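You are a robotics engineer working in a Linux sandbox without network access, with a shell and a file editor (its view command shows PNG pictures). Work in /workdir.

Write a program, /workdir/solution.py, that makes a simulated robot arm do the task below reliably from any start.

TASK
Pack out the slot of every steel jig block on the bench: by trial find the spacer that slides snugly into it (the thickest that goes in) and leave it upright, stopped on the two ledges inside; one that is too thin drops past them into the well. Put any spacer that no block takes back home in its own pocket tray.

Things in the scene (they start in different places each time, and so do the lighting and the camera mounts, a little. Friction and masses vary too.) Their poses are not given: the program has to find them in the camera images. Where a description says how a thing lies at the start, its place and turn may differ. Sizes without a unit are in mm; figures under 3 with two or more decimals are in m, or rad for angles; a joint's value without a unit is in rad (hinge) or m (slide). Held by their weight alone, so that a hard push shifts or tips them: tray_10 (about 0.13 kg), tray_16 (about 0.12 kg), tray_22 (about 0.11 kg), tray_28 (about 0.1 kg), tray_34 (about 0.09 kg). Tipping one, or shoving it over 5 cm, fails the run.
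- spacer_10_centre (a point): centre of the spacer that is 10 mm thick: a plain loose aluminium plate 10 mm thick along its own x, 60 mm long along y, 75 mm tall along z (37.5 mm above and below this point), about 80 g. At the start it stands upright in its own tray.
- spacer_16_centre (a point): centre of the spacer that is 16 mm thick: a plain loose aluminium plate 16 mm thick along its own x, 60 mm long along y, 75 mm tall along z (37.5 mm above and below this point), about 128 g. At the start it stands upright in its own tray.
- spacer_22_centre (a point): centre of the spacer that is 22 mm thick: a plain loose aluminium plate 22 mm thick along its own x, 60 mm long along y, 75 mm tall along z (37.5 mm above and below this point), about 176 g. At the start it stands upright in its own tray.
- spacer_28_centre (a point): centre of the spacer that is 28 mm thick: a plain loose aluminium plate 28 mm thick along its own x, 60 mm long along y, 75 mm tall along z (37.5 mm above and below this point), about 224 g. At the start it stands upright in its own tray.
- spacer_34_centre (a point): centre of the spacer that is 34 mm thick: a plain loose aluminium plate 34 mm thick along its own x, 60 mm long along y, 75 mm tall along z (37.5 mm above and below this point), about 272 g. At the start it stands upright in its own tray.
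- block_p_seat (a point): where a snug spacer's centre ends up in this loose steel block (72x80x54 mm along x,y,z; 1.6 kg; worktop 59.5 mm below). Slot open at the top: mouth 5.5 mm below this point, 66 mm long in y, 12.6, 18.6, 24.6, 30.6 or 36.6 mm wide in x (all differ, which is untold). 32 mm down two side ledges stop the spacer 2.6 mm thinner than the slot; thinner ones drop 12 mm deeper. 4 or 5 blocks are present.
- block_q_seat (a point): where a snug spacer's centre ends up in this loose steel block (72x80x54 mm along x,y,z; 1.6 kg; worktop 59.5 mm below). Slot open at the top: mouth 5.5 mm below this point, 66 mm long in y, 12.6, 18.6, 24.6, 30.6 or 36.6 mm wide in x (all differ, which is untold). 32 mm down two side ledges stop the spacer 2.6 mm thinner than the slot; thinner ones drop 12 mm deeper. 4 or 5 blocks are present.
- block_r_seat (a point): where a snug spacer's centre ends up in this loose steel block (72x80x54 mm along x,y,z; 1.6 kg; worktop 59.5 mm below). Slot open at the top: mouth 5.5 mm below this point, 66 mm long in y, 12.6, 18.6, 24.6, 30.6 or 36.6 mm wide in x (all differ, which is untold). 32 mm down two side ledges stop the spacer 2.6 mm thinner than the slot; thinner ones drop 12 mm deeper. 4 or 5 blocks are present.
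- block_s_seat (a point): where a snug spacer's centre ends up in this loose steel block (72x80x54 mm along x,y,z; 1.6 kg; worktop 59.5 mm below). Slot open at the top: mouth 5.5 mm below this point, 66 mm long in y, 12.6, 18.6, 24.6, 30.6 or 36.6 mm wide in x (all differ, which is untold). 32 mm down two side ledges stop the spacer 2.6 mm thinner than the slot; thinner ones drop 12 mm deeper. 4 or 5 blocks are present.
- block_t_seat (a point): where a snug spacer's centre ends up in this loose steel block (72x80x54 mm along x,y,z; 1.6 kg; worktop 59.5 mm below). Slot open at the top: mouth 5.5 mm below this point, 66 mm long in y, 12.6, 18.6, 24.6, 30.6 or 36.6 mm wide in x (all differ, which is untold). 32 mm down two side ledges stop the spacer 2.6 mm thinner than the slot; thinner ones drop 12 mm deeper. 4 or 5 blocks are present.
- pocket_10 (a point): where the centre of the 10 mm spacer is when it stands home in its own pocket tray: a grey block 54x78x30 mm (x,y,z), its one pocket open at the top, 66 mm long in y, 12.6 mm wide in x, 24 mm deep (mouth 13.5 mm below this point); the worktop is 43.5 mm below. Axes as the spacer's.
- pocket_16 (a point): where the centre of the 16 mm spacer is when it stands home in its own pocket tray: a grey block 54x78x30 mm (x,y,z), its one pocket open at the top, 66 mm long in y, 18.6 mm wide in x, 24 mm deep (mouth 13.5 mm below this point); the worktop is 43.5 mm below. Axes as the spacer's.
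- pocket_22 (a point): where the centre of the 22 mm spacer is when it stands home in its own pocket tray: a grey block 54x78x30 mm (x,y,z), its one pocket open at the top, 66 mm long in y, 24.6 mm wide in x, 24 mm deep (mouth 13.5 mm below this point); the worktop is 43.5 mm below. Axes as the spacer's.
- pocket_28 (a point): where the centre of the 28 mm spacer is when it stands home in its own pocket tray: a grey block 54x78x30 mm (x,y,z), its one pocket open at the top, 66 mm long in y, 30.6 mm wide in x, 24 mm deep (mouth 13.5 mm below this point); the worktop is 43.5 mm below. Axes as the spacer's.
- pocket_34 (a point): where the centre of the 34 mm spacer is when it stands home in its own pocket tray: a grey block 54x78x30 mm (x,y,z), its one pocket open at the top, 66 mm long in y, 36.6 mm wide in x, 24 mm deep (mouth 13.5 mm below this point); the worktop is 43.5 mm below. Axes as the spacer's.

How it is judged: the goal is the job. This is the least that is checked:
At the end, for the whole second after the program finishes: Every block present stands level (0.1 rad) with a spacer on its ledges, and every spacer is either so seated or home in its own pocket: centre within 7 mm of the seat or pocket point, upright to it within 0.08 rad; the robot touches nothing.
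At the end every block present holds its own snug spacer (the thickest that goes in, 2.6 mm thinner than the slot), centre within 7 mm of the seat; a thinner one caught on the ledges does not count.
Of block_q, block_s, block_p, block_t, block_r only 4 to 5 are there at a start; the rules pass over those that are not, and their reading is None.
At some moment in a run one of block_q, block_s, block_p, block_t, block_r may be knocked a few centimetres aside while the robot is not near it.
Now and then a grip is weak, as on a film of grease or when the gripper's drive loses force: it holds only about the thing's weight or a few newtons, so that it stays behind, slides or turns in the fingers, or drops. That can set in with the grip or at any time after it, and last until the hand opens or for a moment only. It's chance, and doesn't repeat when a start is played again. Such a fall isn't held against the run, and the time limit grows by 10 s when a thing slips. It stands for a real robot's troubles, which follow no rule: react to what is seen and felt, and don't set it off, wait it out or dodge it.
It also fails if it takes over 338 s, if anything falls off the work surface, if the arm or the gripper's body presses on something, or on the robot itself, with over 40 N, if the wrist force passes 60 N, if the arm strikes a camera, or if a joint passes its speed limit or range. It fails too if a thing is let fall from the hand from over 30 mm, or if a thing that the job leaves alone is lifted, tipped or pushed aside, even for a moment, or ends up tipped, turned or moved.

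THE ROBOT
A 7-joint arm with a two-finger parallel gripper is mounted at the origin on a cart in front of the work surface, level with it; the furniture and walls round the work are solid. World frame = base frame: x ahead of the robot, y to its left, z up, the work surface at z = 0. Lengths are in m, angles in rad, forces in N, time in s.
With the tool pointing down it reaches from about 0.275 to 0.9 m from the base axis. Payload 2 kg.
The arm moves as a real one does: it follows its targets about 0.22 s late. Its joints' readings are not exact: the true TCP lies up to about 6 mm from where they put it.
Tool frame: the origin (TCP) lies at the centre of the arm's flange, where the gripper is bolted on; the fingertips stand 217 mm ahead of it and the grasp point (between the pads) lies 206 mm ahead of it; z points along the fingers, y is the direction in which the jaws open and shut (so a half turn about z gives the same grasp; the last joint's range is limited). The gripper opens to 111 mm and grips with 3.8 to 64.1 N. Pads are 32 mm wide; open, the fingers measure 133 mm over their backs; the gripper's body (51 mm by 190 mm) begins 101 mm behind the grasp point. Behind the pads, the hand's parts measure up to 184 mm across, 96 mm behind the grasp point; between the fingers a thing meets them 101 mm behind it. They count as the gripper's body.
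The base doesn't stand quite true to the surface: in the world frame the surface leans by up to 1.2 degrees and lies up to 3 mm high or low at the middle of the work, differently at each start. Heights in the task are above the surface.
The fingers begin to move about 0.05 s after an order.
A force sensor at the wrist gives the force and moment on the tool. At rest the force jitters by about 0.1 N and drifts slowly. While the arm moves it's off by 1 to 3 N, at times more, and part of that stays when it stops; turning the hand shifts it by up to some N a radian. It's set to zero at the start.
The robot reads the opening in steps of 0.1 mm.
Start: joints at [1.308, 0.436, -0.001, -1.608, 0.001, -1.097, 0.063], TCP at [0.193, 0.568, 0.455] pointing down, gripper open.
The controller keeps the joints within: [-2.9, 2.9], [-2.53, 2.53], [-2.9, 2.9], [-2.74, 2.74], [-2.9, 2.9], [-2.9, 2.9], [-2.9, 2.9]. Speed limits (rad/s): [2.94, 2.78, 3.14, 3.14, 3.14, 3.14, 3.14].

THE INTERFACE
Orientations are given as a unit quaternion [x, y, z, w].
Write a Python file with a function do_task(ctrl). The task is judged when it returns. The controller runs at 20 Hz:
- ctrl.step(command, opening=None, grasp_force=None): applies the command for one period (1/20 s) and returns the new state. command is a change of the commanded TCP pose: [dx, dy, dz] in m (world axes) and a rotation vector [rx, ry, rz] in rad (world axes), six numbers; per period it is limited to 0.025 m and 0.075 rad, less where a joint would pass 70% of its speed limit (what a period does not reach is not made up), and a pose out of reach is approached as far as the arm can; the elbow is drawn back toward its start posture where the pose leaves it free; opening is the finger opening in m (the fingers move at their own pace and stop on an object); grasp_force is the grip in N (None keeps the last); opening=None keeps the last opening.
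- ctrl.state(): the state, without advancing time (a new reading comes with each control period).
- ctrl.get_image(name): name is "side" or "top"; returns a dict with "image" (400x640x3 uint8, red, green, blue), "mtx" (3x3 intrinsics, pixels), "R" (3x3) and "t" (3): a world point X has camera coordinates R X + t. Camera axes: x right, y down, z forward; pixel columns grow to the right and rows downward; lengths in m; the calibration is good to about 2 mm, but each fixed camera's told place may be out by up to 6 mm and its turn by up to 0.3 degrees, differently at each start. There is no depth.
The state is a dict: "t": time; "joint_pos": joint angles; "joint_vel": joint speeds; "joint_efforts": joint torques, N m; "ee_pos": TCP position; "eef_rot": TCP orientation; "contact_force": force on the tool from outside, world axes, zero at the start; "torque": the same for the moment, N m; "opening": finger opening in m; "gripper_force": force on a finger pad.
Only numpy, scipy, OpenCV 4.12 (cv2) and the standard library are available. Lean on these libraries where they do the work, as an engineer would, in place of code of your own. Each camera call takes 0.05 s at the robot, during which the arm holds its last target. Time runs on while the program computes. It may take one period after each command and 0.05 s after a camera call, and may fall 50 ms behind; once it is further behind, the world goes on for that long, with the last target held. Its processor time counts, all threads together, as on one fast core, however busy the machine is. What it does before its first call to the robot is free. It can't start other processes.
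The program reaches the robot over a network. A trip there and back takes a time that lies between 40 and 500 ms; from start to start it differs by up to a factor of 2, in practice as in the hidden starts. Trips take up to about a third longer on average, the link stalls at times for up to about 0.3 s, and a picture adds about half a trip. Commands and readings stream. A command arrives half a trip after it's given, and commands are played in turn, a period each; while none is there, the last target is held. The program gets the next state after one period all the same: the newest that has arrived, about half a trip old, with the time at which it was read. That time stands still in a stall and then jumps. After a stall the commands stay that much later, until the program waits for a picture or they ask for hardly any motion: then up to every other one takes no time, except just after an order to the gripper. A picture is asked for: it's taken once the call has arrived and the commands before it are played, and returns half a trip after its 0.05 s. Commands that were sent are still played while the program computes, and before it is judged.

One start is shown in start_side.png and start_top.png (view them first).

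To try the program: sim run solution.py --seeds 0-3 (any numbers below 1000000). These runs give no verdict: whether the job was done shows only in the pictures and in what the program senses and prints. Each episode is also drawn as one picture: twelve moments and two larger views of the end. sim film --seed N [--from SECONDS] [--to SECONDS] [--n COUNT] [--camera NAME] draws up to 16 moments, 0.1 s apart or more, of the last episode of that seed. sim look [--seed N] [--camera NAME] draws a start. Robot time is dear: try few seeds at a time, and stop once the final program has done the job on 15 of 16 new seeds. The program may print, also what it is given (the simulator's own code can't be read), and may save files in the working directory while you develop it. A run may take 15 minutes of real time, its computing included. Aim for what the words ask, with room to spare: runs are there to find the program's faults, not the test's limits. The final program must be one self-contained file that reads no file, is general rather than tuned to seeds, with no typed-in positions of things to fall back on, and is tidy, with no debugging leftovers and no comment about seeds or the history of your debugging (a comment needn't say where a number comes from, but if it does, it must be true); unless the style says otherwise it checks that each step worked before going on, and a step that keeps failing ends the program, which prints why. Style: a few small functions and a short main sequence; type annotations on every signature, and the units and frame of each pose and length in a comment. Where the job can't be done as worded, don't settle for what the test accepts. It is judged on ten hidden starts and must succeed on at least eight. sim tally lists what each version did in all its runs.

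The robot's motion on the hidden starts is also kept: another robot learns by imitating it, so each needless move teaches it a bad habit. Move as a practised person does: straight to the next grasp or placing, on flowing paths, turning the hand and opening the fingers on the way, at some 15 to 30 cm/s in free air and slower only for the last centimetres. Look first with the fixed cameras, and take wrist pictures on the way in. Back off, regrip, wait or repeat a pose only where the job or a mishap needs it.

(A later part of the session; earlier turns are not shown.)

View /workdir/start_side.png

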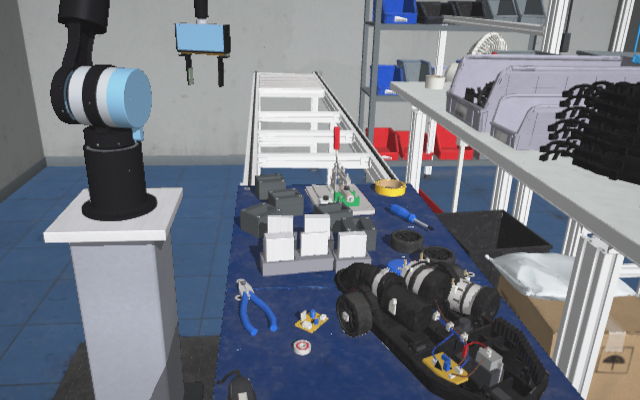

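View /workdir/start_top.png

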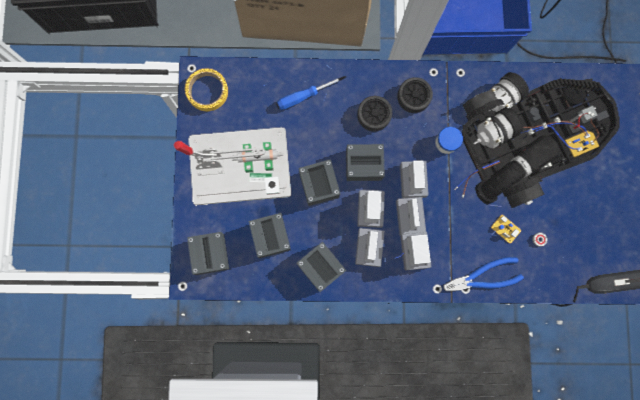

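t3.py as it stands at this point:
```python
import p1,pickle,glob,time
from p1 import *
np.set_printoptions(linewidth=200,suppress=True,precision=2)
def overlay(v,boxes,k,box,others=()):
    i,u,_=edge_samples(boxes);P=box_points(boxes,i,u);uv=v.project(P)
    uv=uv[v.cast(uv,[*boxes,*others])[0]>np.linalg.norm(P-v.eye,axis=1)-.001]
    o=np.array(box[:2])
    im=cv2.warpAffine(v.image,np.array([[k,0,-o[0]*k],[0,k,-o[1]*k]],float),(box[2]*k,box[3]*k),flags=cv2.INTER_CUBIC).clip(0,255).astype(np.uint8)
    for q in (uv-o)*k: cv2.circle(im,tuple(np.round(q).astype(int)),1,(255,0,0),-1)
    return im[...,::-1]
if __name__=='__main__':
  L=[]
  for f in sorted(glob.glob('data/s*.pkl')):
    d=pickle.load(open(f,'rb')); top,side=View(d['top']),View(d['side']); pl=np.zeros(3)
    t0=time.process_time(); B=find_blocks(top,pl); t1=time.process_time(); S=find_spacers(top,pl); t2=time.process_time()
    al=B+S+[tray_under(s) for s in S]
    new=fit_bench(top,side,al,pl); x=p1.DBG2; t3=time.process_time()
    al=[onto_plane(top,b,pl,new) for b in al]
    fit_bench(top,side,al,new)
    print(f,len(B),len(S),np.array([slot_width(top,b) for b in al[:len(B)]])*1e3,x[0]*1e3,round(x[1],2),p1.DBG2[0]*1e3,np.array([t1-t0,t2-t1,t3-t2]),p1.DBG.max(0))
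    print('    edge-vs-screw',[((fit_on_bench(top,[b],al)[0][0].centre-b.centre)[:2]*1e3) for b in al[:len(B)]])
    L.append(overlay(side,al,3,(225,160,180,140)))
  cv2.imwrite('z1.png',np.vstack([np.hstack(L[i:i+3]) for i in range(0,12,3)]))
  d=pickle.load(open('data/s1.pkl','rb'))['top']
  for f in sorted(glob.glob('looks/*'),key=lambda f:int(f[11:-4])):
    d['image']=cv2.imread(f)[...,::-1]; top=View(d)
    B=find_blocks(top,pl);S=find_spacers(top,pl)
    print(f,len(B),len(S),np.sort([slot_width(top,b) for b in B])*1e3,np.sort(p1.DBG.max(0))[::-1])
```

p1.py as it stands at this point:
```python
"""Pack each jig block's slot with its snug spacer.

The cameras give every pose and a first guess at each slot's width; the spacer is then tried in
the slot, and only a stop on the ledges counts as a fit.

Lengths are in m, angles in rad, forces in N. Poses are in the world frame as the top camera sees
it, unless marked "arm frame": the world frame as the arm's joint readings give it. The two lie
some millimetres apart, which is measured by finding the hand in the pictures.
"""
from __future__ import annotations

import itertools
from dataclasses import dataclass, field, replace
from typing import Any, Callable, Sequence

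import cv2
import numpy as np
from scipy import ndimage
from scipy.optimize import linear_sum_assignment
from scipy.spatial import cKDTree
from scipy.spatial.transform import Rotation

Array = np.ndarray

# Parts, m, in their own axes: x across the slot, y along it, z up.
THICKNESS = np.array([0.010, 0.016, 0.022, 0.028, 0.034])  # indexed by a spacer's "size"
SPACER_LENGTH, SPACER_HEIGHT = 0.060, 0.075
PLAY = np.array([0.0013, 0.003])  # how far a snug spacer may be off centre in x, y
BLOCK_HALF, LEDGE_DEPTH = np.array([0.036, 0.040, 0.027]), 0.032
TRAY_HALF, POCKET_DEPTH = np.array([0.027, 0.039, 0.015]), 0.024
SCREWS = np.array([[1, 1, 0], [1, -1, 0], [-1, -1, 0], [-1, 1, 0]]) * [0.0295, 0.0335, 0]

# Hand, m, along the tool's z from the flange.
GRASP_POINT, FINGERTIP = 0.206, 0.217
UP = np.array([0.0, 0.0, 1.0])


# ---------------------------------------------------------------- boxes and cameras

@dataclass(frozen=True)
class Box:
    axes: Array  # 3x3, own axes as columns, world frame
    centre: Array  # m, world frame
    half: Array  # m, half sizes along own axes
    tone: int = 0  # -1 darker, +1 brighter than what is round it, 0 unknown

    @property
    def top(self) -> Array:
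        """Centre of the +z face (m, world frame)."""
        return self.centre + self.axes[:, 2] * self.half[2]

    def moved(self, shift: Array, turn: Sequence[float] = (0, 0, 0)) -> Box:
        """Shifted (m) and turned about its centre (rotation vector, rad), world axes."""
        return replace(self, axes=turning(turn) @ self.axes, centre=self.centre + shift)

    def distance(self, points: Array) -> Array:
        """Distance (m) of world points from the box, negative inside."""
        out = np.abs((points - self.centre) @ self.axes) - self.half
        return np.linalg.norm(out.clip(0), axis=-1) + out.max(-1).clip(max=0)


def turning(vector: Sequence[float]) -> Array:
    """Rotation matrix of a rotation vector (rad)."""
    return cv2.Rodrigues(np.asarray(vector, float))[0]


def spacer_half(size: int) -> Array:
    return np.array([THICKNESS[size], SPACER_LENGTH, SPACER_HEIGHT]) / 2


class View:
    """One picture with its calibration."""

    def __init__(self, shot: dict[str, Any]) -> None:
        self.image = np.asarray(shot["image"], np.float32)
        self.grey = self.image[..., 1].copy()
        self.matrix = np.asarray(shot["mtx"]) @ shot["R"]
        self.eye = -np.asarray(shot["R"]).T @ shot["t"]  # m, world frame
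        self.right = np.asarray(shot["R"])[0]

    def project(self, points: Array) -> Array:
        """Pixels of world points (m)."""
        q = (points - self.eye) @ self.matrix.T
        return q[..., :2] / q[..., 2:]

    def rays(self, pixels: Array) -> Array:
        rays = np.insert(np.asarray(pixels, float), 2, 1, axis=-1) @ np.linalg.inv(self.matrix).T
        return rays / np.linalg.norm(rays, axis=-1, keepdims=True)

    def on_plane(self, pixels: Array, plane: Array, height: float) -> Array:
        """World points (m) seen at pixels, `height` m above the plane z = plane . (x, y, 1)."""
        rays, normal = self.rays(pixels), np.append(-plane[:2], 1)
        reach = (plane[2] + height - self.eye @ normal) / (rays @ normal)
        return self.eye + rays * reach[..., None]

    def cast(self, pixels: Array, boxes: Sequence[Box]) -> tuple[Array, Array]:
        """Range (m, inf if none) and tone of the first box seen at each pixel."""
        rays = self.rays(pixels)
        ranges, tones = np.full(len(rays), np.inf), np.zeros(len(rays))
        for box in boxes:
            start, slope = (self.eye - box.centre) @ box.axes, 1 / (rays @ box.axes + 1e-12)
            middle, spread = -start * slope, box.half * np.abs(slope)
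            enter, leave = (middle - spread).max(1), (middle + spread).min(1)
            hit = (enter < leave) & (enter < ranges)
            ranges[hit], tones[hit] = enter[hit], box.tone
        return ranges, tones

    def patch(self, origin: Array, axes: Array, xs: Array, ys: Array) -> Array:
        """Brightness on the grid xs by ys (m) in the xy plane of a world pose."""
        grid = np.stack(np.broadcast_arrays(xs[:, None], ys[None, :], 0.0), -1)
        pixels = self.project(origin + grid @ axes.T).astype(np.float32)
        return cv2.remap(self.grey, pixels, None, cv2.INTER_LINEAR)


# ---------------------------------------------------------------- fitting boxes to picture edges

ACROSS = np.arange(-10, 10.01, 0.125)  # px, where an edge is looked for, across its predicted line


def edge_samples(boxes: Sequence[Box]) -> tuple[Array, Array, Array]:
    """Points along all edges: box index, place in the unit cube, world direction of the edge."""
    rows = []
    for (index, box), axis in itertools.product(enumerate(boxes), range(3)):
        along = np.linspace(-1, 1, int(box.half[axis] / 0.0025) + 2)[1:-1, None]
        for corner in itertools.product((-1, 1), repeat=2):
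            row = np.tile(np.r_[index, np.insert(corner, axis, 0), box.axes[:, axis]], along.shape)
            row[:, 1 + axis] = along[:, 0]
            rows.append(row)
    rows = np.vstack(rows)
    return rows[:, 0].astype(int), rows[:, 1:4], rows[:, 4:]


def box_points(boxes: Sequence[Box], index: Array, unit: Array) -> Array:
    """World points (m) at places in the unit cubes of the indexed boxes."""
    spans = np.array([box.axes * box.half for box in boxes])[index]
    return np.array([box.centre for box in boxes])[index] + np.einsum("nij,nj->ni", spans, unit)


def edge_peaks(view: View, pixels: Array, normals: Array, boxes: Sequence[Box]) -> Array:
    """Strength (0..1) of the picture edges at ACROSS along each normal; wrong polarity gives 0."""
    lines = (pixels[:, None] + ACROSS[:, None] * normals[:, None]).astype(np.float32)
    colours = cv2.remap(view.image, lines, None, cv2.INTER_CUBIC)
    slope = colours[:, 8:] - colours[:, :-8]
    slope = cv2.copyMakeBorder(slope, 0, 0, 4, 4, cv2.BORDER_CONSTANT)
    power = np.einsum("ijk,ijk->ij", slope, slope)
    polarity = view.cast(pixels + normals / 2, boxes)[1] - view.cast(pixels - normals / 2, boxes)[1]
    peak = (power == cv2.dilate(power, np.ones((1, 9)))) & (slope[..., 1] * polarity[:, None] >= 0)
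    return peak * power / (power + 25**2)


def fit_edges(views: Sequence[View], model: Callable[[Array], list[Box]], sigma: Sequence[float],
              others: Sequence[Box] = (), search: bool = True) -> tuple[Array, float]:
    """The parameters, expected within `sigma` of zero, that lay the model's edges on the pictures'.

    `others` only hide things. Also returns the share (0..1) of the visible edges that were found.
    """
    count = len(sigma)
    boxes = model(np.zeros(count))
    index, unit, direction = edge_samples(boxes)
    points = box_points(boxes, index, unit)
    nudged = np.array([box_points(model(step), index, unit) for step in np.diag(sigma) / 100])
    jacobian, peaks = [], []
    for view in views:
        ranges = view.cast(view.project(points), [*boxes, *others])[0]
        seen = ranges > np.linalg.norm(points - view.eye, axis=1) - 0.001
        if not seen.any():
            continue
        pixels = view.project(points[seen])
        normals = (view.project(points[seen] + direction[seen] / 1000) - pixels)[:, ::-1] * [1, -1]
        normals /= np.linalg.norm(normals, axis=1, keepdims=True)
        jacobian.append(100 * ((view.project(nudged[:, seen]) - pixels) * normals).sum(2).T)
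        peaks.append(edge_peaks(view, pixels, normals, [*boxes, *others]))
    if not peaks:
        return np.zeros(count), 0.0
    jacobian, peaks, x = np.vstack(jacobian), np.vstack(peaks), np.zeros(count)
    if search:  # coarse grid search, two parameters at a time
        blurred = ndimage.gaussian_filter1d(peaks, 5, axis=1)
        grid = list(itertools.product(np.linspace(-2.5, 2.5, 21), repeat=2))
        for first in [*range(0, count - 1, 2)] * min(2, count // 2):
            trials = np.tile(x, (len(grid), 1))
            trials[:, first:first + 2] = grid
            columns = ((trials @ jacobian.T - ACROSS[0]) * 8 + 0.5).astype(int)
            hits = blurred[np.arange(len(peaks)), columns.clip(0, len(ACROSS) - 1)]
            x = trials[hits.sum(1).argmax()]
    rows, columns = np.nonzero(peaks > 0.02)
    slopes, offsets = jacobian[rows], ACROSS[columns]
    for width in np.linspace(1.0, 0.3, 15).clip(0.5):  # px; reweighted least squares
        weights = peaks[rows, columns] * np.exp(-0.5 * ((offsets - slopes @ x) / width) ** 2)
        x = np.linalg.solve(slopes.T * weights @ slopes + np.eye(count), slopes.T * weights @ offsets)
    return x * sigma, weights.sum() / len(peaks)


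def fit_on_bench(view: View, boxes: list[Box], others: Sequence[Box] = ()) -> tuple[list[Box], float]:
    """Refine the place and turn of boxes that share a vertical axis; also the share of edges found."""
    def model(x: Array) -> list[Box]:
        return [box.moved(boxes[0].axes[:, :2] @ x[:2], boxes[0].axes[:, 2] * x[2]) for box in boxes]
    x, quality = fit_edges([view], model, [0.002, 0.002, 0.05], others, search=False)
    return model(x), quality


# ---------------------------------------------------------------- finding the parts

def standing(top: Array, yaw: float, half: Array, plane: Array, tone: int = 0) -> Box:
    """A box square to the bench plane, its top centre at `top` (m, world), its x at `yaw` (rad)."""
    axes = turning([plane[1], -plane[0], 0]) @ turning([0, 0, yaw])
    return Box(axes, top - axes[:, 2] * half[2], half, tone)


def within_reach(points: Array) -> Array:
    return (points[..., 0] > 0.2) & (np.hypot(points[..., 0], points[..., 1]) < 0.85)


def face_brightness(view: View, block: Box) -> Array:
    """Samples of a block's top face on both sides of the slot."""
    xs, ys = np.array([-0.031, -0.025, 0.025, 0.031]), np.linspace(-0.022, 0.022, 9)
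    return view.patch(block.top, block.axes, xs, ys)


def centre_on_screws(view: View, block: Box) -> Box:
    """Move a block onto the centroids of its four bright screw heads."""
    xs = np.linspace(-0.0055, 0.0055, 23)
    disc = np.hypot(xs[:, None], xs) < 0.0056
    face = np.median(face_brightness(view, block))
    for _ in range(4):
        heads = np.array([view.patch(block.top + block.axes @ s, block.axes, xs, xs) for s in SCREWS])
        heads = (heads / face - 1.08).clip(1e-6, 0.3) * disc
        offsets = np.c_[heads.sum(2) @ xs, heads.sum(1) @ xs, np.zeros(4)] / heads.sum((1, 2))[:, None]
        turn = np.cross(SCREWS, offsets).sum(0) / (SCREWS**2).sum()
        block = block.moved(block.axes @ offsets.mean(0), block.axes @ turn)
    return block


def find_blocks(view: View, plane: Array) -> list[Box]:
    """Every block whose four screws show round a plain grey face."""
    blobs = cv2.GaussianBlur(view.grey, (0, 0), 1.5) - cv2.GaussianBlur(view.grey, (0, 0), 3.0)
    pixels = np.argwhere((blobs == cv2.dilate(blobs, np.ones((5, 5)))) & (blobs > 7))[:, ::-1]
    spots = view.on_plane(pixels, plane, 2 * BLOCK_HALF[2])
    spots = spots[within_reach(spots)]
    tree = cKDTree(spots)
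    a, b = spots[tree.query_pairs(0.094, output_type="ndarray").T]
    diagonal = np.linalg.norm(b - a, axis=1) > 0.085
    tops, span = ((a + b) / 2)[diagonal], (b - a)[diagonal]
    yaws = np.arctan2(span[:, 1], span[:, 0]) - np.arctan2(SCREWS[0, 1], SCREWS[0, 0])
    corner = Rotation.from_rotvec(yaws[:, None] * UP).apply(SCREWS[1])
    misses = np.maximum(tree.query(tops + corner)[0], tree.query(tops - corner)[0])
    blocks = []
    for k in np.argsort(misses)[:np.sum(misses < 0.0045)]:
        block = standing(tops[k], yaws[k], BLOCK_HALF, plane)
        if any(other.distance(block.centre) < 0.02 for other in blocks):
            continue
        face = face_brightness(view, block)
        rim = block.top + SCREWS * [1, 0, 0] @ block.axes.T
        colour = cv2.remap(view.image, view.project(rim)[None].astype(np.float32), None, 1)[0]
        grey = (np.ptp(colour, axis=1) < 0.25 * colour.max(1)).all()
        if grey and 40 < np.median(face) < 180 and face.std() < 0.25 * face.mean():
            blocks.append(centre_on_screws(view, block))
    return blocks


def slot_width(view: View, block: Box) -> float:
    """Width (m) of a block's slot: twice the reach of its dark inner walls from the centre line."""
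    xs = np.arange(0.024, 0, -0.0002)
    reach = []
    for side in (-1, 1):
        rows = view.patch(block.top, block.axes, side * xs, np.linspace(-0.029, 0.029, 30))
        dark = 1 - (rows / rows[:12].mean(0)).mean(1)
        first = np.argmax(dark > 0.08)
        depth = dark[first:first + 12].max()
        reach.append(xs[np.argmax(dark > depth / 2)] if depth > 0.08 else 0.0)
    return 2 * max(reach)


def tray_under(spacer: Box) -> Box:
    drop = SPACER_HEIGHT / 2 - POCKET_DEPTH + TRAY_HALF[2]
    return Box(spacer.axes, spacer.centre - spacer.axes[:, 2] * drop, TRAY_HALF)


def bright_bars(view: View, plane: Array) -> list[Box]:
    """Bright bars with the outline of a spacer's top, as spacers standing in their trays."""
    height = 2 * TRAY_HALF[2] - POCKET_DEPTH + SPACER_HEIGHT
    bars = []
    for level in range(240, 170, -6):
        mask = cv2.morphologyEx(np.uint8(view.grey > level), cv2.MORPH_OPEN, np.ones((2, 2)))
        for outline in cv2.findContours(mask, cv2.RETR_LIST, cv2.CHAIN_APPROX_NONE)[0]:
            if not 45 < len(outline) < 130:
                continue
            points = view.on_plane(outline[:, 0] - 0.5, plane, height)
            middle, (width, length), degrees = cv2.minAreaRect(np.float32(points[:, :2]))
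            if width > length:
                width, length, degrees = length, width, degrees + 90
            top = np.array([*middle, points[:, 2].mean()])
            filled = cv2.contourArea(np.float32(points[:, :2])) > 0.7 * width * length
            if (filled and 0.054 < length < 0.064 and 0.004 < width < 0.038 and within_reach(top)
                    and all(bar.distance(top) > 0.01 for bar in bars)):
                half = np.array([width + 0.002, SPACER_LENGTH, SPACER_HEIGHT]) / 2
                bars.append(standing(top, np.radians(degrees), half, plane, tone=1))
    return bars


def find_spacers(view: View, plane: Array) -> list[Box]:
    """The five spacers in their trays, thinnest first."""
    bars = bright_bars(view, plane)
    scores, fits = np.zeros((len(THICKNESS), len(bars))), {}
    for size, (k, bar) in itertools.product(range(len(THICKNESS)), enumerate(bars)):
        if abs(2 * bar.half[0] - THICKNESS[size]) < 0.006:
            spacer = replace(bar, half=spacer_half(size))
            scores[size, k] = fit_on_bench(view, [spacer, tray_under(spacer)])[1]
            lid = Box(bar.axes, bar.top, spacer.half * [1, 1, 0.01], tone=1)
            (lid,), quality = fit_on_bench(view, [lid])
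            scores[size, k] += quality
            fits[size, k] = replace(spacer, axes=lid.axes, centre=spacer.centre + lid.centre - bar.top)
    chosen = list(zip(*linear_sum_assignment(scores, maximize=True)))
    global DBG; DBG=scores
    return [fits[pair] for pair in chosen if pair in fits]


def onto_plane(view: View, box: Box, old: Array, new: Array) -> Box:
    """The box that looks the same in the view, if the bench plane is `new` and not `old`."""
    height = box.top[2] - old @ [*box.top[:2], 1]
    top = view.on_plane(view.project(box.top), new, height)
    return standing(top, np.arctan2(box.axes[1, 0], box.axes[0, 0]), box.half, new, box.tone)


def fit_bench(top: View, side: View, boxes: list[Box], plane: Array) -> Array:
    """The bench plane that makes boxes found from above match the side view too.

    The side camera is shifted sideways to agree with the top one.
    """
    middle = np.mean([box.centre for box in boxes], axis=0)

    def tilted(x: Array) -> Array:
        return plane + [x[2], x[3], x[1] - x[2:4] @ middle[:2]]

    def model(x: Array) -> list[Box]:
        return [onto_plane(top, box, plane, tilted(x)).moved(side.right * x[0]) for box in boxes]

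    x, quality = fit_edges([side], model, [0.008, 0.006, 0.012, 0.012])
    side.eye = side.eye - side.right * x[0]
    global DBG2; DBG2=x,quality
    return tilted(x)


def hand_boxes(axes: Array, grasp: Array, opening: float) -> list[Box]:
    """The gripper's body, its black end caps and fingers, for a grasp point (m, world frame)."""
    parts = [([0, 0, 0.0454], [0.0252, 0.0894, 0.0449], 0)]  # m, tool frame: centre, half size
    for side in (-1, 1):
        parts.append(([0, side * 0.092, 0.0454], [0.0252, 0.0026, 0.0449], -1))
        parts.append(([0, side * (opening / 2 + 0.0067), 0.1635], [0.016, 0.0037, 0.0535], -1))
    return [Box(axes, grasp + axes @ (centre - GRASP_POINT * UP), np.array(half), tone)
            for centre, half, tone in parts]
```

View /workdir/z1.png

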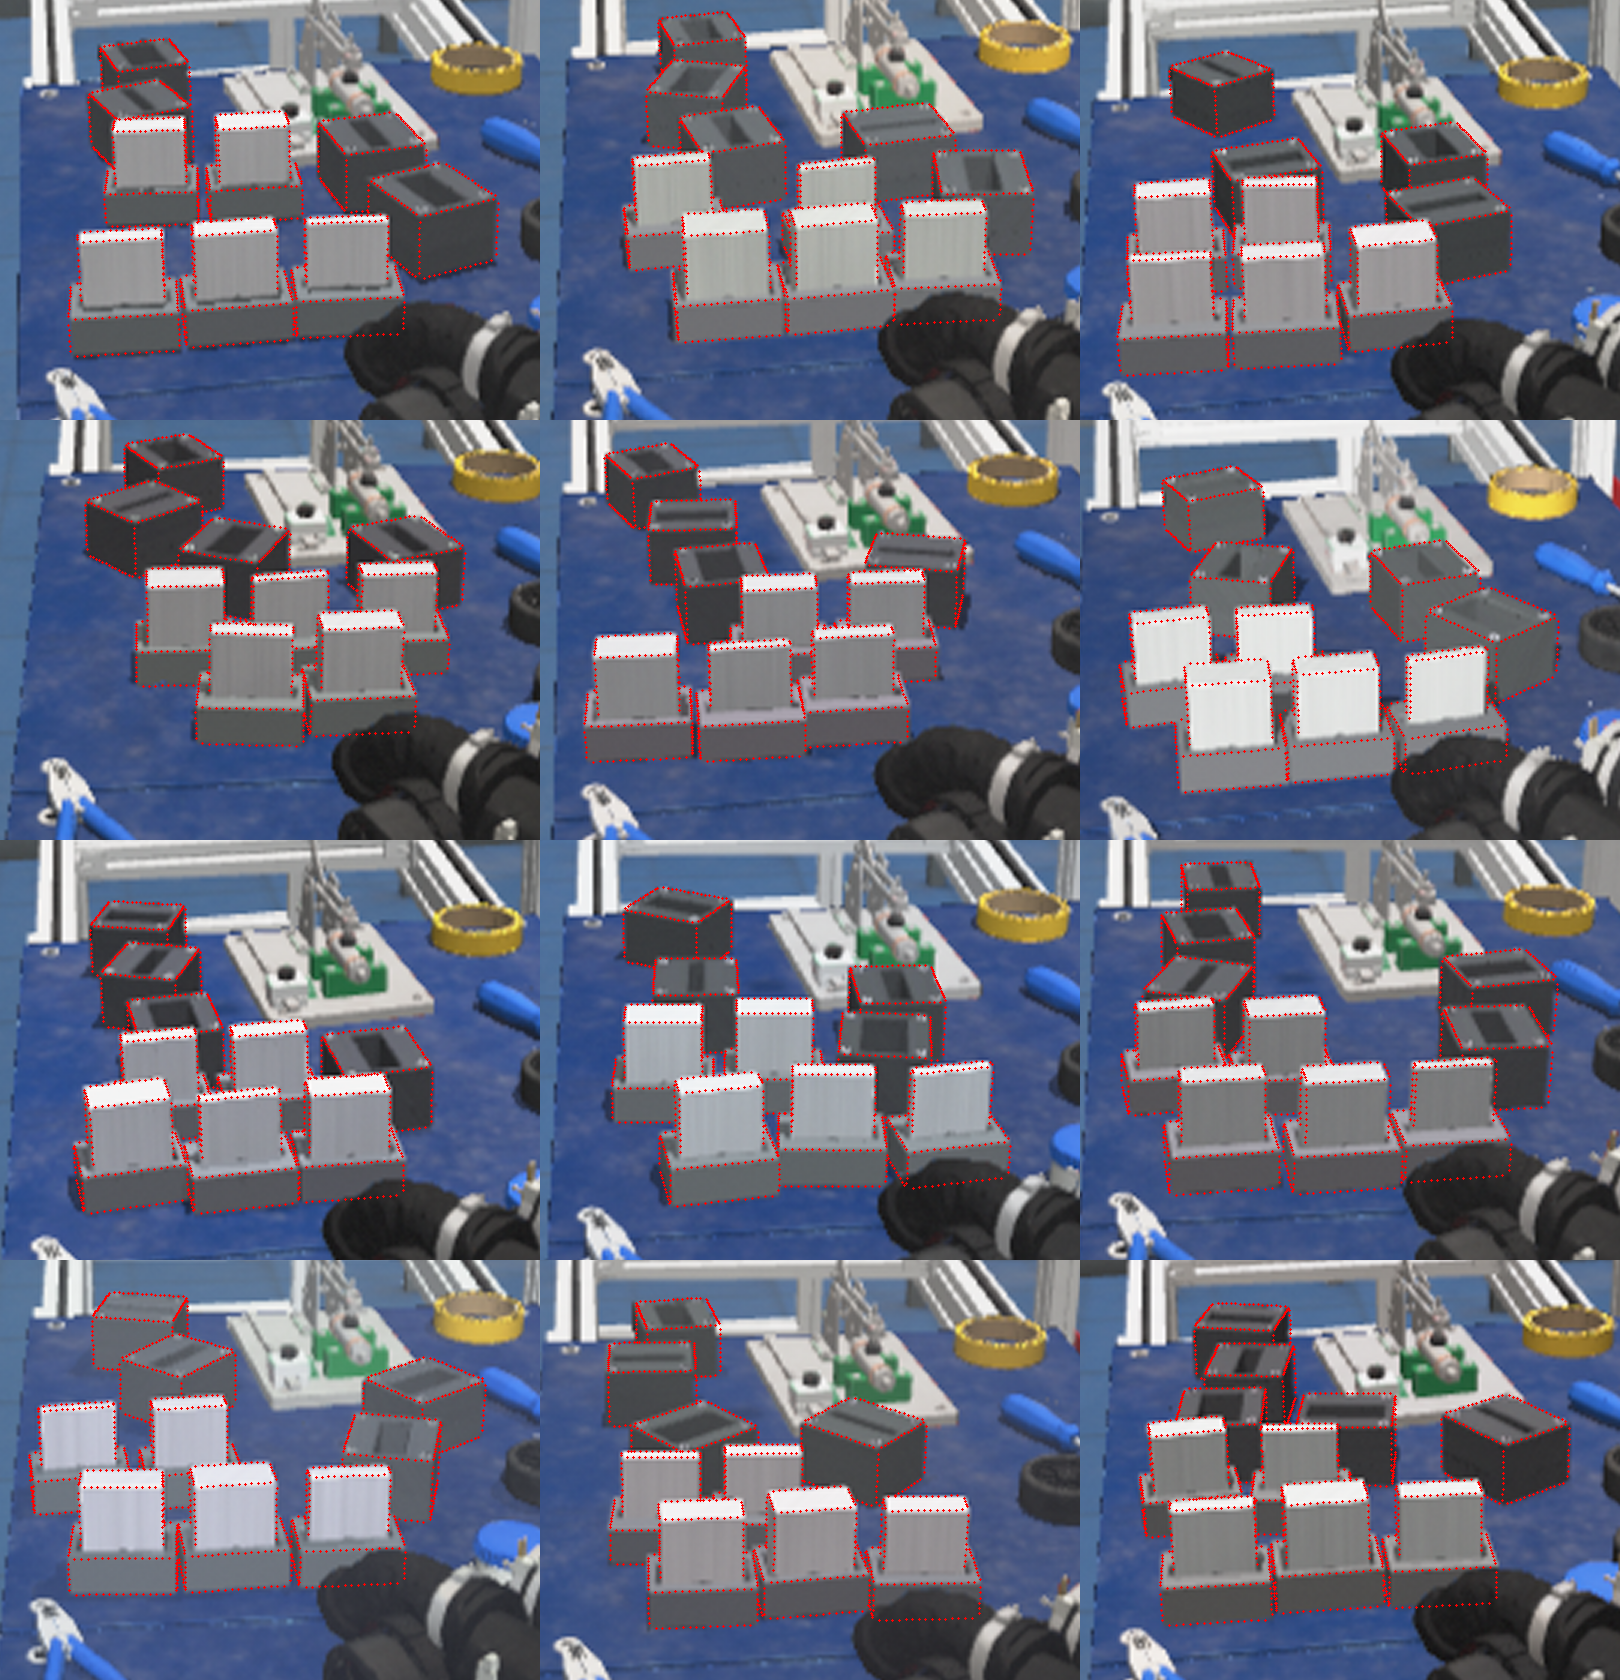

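```bash
cd /workdir; cat > t4.py <<'E'
import p1,pickle,glob,time
from p1 import *
L=[]
for f in sorted(glob.glob('data/s*.pkl')):
    d=pickle.load(open(f,'rb')); top=View(d['top']); pl=np.zeros(3)
    for b in find_blocks(top,pl):
        xs=np.arange(-.026,.026,.00025)
        p=top.patch(b.top,b.axes,np.arange(-.04,.04,.0004),xs.copy()) 
        p=top.patch(b.top,b.axes,xs,np.linspace(-.04,.04,100)).T
        pr=p[15:85].mean(0); pr/=np.median(np.r_[pr[:10],pr[-10:]])
        im=np.zeros((230,len(xs),3),np.uint8); im[:100]=np.clip(p*1.5,0,255)[...,None]
        for t in THICKNESS:
            for s in(-1,1):
                x=int((s*(t+.0026)/2+.026)/.00025); im[100:,x]=(90,60,0)
        cv2.polylines(im,[np.int32(np.c_[np.arange(len(xs)),130+(1-pr)*160])],0,(255,255,255))
        cv2.putText(im,f'{f[5:-4]} {slot_width(top,b)*1e3:.0f} q{fit_on_bench(top,[b])[1]:.2f}',(2,225),0,.45,(0,255,255))
        L.append(im)
L+=[L[0]*0]*(54-len(L))
cv2.imwrite('z1.png',np.vstack([np.hstack(L[i:i+9]) for i in range(0,54,9)]))
E
python3 t4.py
```

View /workdir/z1.png

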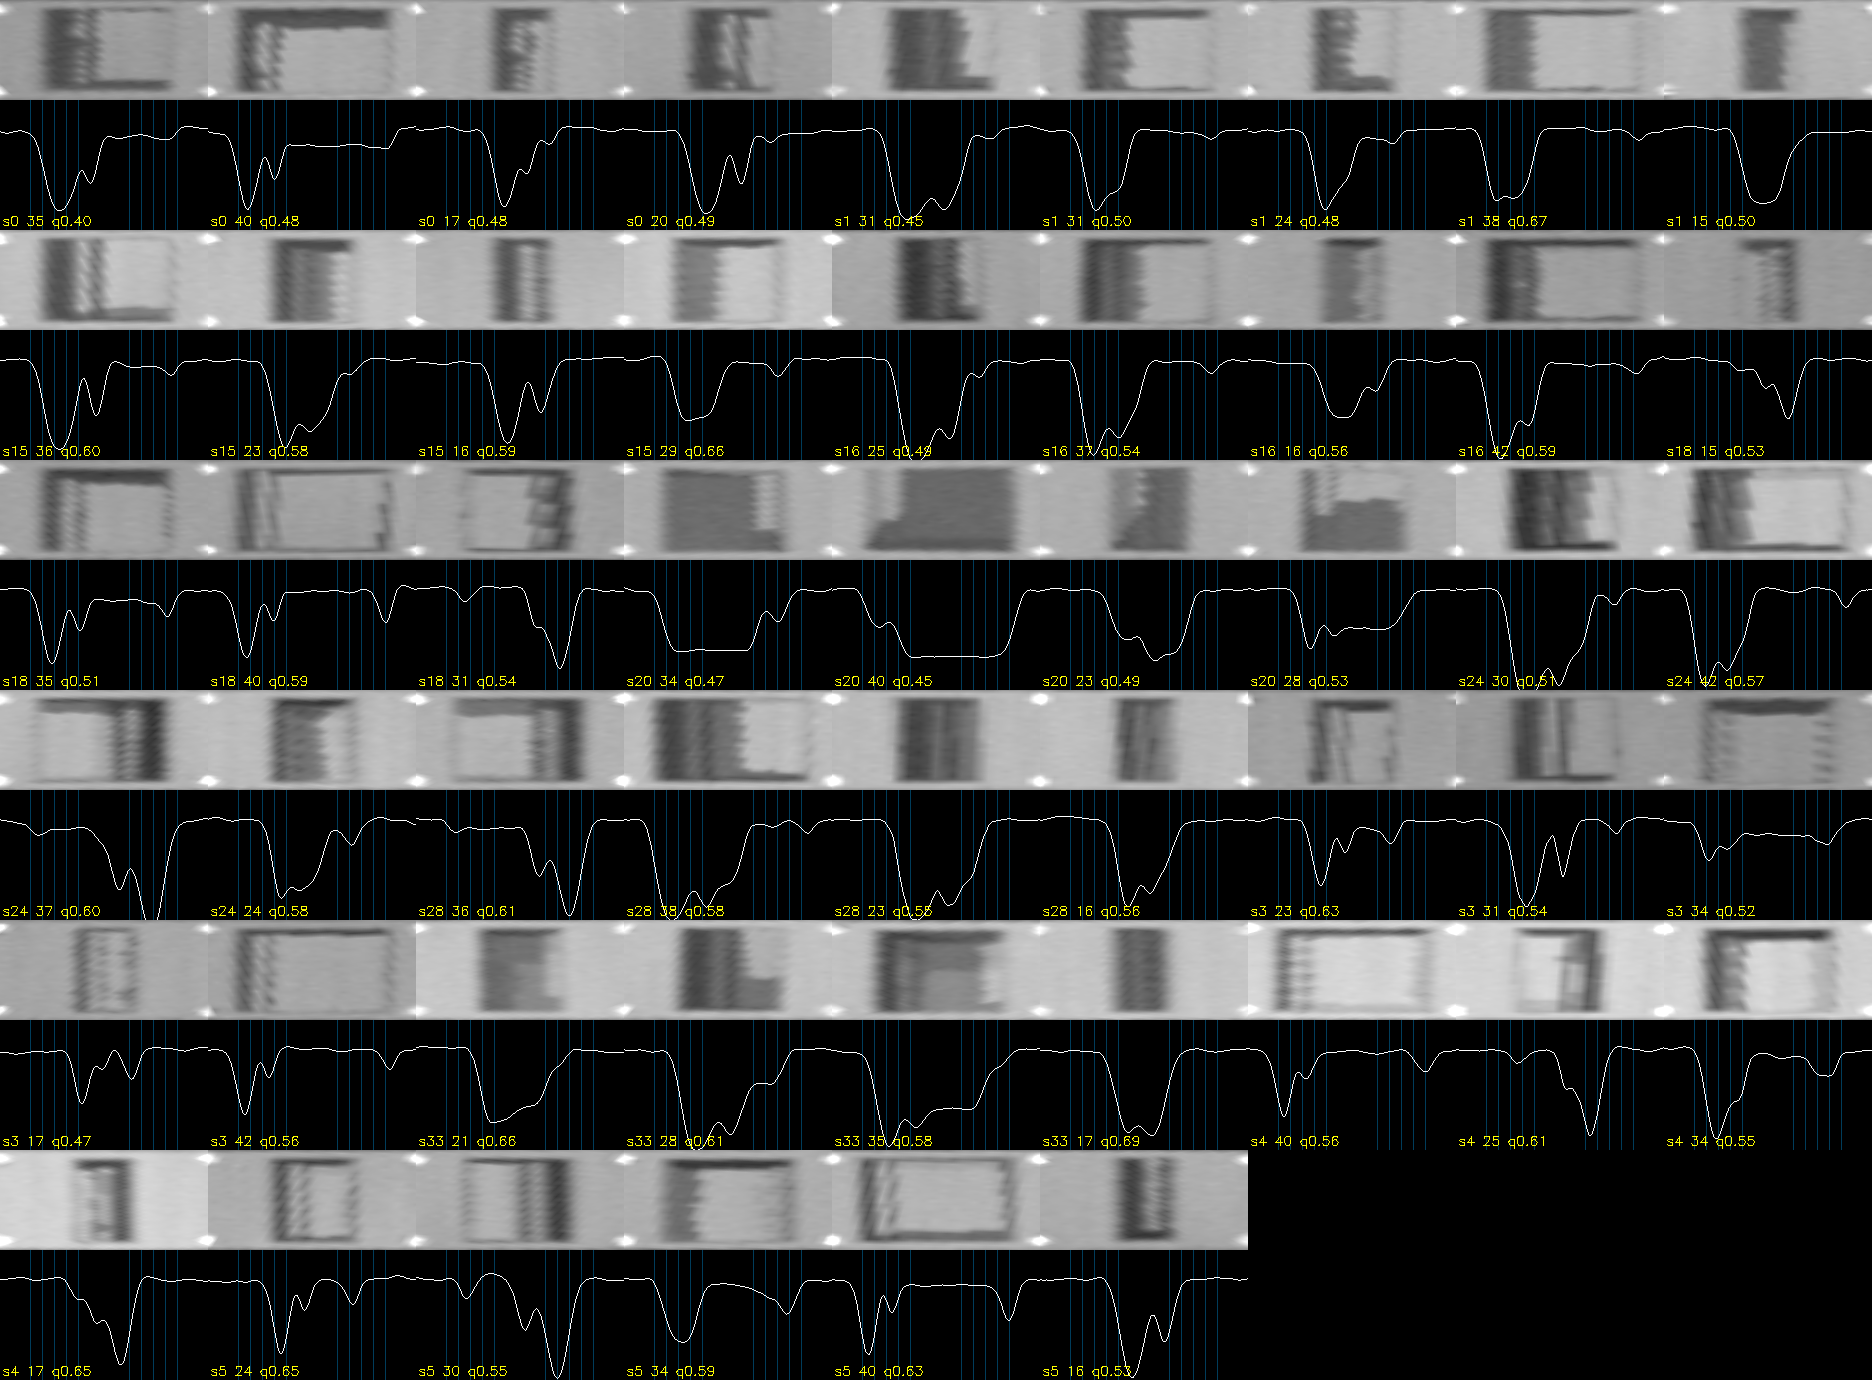

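```bash
cd /workdir; python3 - <<'E'
s=open('p1.py').read()
a=s.index("def slot_width");b=s.index("def tray_under")
s=s[:a]+'''def slot_width(view: View, block: Box) -> float:
    """Width (m) of a block's slot, from where the top face first darkens on either side."""
    xs = np.arange(0.025, 0, -0.0002)
    reach = []
    for side in (-1, 1):
        rows = view.patch(block.top, block.axes, side * xs, np.linspace(-0.029, 0.029, 30))
        dark = 1 - (rows / rows[:10].mean(0)).mean(1)
        first = np.argmax(dark > 0.04)
        depth = dark[first:first + 15].max()
        reach.append(xs[np.argmax(dark > max(depth / 2, 0.03))] if depth > 0.04 else 0.0)
    return max(sum(reach), 2 * max(reach) - 0.002) - 2 * CHAMFER


'''+s[b:]
s=s.replace("TRAY_HALF, POCKET","CHAMFER = 0.0015  # as seen round the slot's mouth\nTRAY_HALF, POCKET",1)
s=s.replace("* [0.0295, 0.0335, 0]","* [0.0295, 0.0335, 0]\nSCREW_HEIGHT = 0.0015")
s=s.replace("view.patch(block.top + block.axes @ s, block.axes, xs, xs) for s in SCREWS])","view.patch(block.top + block.axes @ screw, block.axes, xs, xs)\n                          for screw in SCREWS + SCREW_HEIGHT * UP])")
s=s.replace("0.094, out","0.096, out").replace("> 0.085\n","> 0.083\n").replace("misses < 0.0045","misses < 0.0055")
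s=s.replace("""            blocks.append(centre_on_screws(view, block))
""","""            block = centre_on_screws(view, block)
            (outline,), quality = fit_on_bench(view, [block])
            if quality > 0.25 and np.linalg.norm(outline.centre - block.centre) < 0.0025:
                blocks.append(block)
            else: print('rej',quality,outline.centre-block.centre,block.centre)
""")
open('p1.py','w').write(s)
E
cat > t5.py <<'E'
import p1,pickle,glob,time
from p1 import *
np.set_printoptions(linewidth=200,suppress=True,precision=2)
pl=np.zeros(3);E=[]
def rep(f,top):
    B=find_blocks(top,pl); w=np.sort([slot_width(top,b) for b in B]); C=np.abs(w[:,None]-THICKNESS-.0026)
    k=linear_sum_assignment(C**2)[1]; e=(w-THICKNESS[k]-.0026)*1e3;E.extend(e)
    print(f,len(B),k,e,np.round([fit_on_bench(top,[b])[1] for b in B],2))
for f in sorted(glob.glob('data/s*.pkl')): rep(f,View(pickle.load(open(f,'rb'))['top']))
d=pickle.load(open('data/s1.pkl','rb'))['top']
for f in sorted(glob.glob('looks/*'),key=lambda f:int(f[11:-4])):
    d['image']=cv2.imread(f)[...,::-1]; rep(f,View(d))
print(np.mean(E),np.std(E),np.min(E),np.max(E))
E
python3 t5.py
```

```text
data/s0.pkl 4 [0 1 3 4] [0.4 1.2 0.  0. ] [0.42 0.48 0.49 0.49]
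data/s1.pkl 5 [0 1 2 3 4] [-0.2  0.2  0.8  0.8  0.2] [0.44 0.5  0.48 0.68 0.5 ]
data/s15.pkl 4 [0 1 2 3] [-0.2  0.8  0.6  0.8] [0.6  0.58 0.58 0.66]
data/s16.pkl 4 [0 1 3 4] [1.2 1.2 1.2 0.4] [0.49 0.54 0.55 0.59]
data/s18.pkl 4 [0 2 3 4] [0.8 1.2 0.2 0. ] [0.52 0.5  0.59 0.53]
data/s20.pkl 4 [1 2 3 4] [-1.  -0.8 -1.6 -1.8] [0.46 0.45 0.5  0.53]
data/s24.pkl 4 [1 2 3 4] [0.8 0.6 2.  0.6] [0.5  0.56 0.61 0.58]
data/s28.pkl 4 [0 1 3 4] [0.2 0.2 0.8 0.8] [0.61 0.58 0.55 0.57]
data/s3.pkl 5 [0 1 2 3 4] [0.4 0.2 0.8 1.2 0.6] [0.62 0.54 0.53 0.47 0.56]
data/s33.pkl 4 [0 1 2 3] [ 0.2 -0.2 -0.6  0.4] [0.65 0.63 0.59 0.69]
data/s4.pkl 4 [0 1 3 4] [-0.2  1.4  0.2  0.4] [0.56 0.61 0.53 0.65]
rej 0.21963553182618992 [0. 0. 0.] [0.64 0.01 0.03]
data/s5.pkl 5 [0 1 2 3 4] [-0.6  0.4  0.8  0.4  0. ] [0.65 0.56 0.58 0.63 0.54]
looks/look_1.png 5 [0 1 2 3 4] [-0.2  0.2  1.2  0.8  0.4] [0.43 0.51 0.47 0.67 0.52]
looks/look_2.png 5 [0 1 2 3 4] [-0.4 -0.8  0.4 -1.4 -1.2] [0.41 0.43 0.54 0.42 0.39]
looks/look_3.png 5 [0 1 2 3 4] [0.4 0.  0.  0.2 0. ] [0.57 0.44 0.52 0.5  0.44]
looks/look_4.png 4 [0 1 3 4] [-0.2  1.4  0.   0.4] [0.57 0.61 0.5  0.59]
looks/look_5.png 5 [0 1 2 3 4] [-0.6  0.   0.  -0.2 -0.8] [0.65 0.6  0.51 0.46 0.41]
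looks/look_6.png 4 [1 2 3 4] [ 0.6 -0.2 -0.4  0.2] [0.52 0.56 0.48 0.43]
looks/look_7.png 5 [0 1 2 3 4] [-0.2  0.2  0.   0.6  0.4] [0.56 0.55 0.64 0.58 0.57]
rej 0.24620056865765266 [-0. -0.  0.] [0.62 0.03 0.03]
looks/look_8.png 4 [0 1 3 4] [ 1.4  0.8  0.  -0.2] [0.46 0.48 0.47 0.5 ]
rej 0.17137620446118346 [-0.  0.  0.] [ 0.62 -0.01  0.03]
looks/look_10.png 4 [0 1 2 4] [-0.8  0.   0.2  0. ] [0.45 0.37 0.44 0.43]
looks/look_11.png 5 [0 1 2 3 4] [ 0.2  0.  -0.8 -0.6 -1. ] [0.42 0.42 0.41 0.37 0.39]
looks/look_12.png 4 [1 2 3 4] [-0.2  0.2 -2.  -0.4] [0.43 0.36 0.49 0.64]
Traceback (most recent call last):
  File "/workdir/t5.py", line 12, in <module>
    d['image']=cv2.imread(f)[...,::-1]; rep(f,View(d))
                                        ~~~^^^^^^^^^^^
  File "/workdir/t5.py", line 7, in rep
    k=linear_sum_assignment(C**2)[1]; e=(w-THICKNESS[k]-.0026)*1e3;E.extend(e)
                                         ~^~~~~~~~~~~~~
ValueError: operands could not be broadcast together with shapes (6,) (5,)
```

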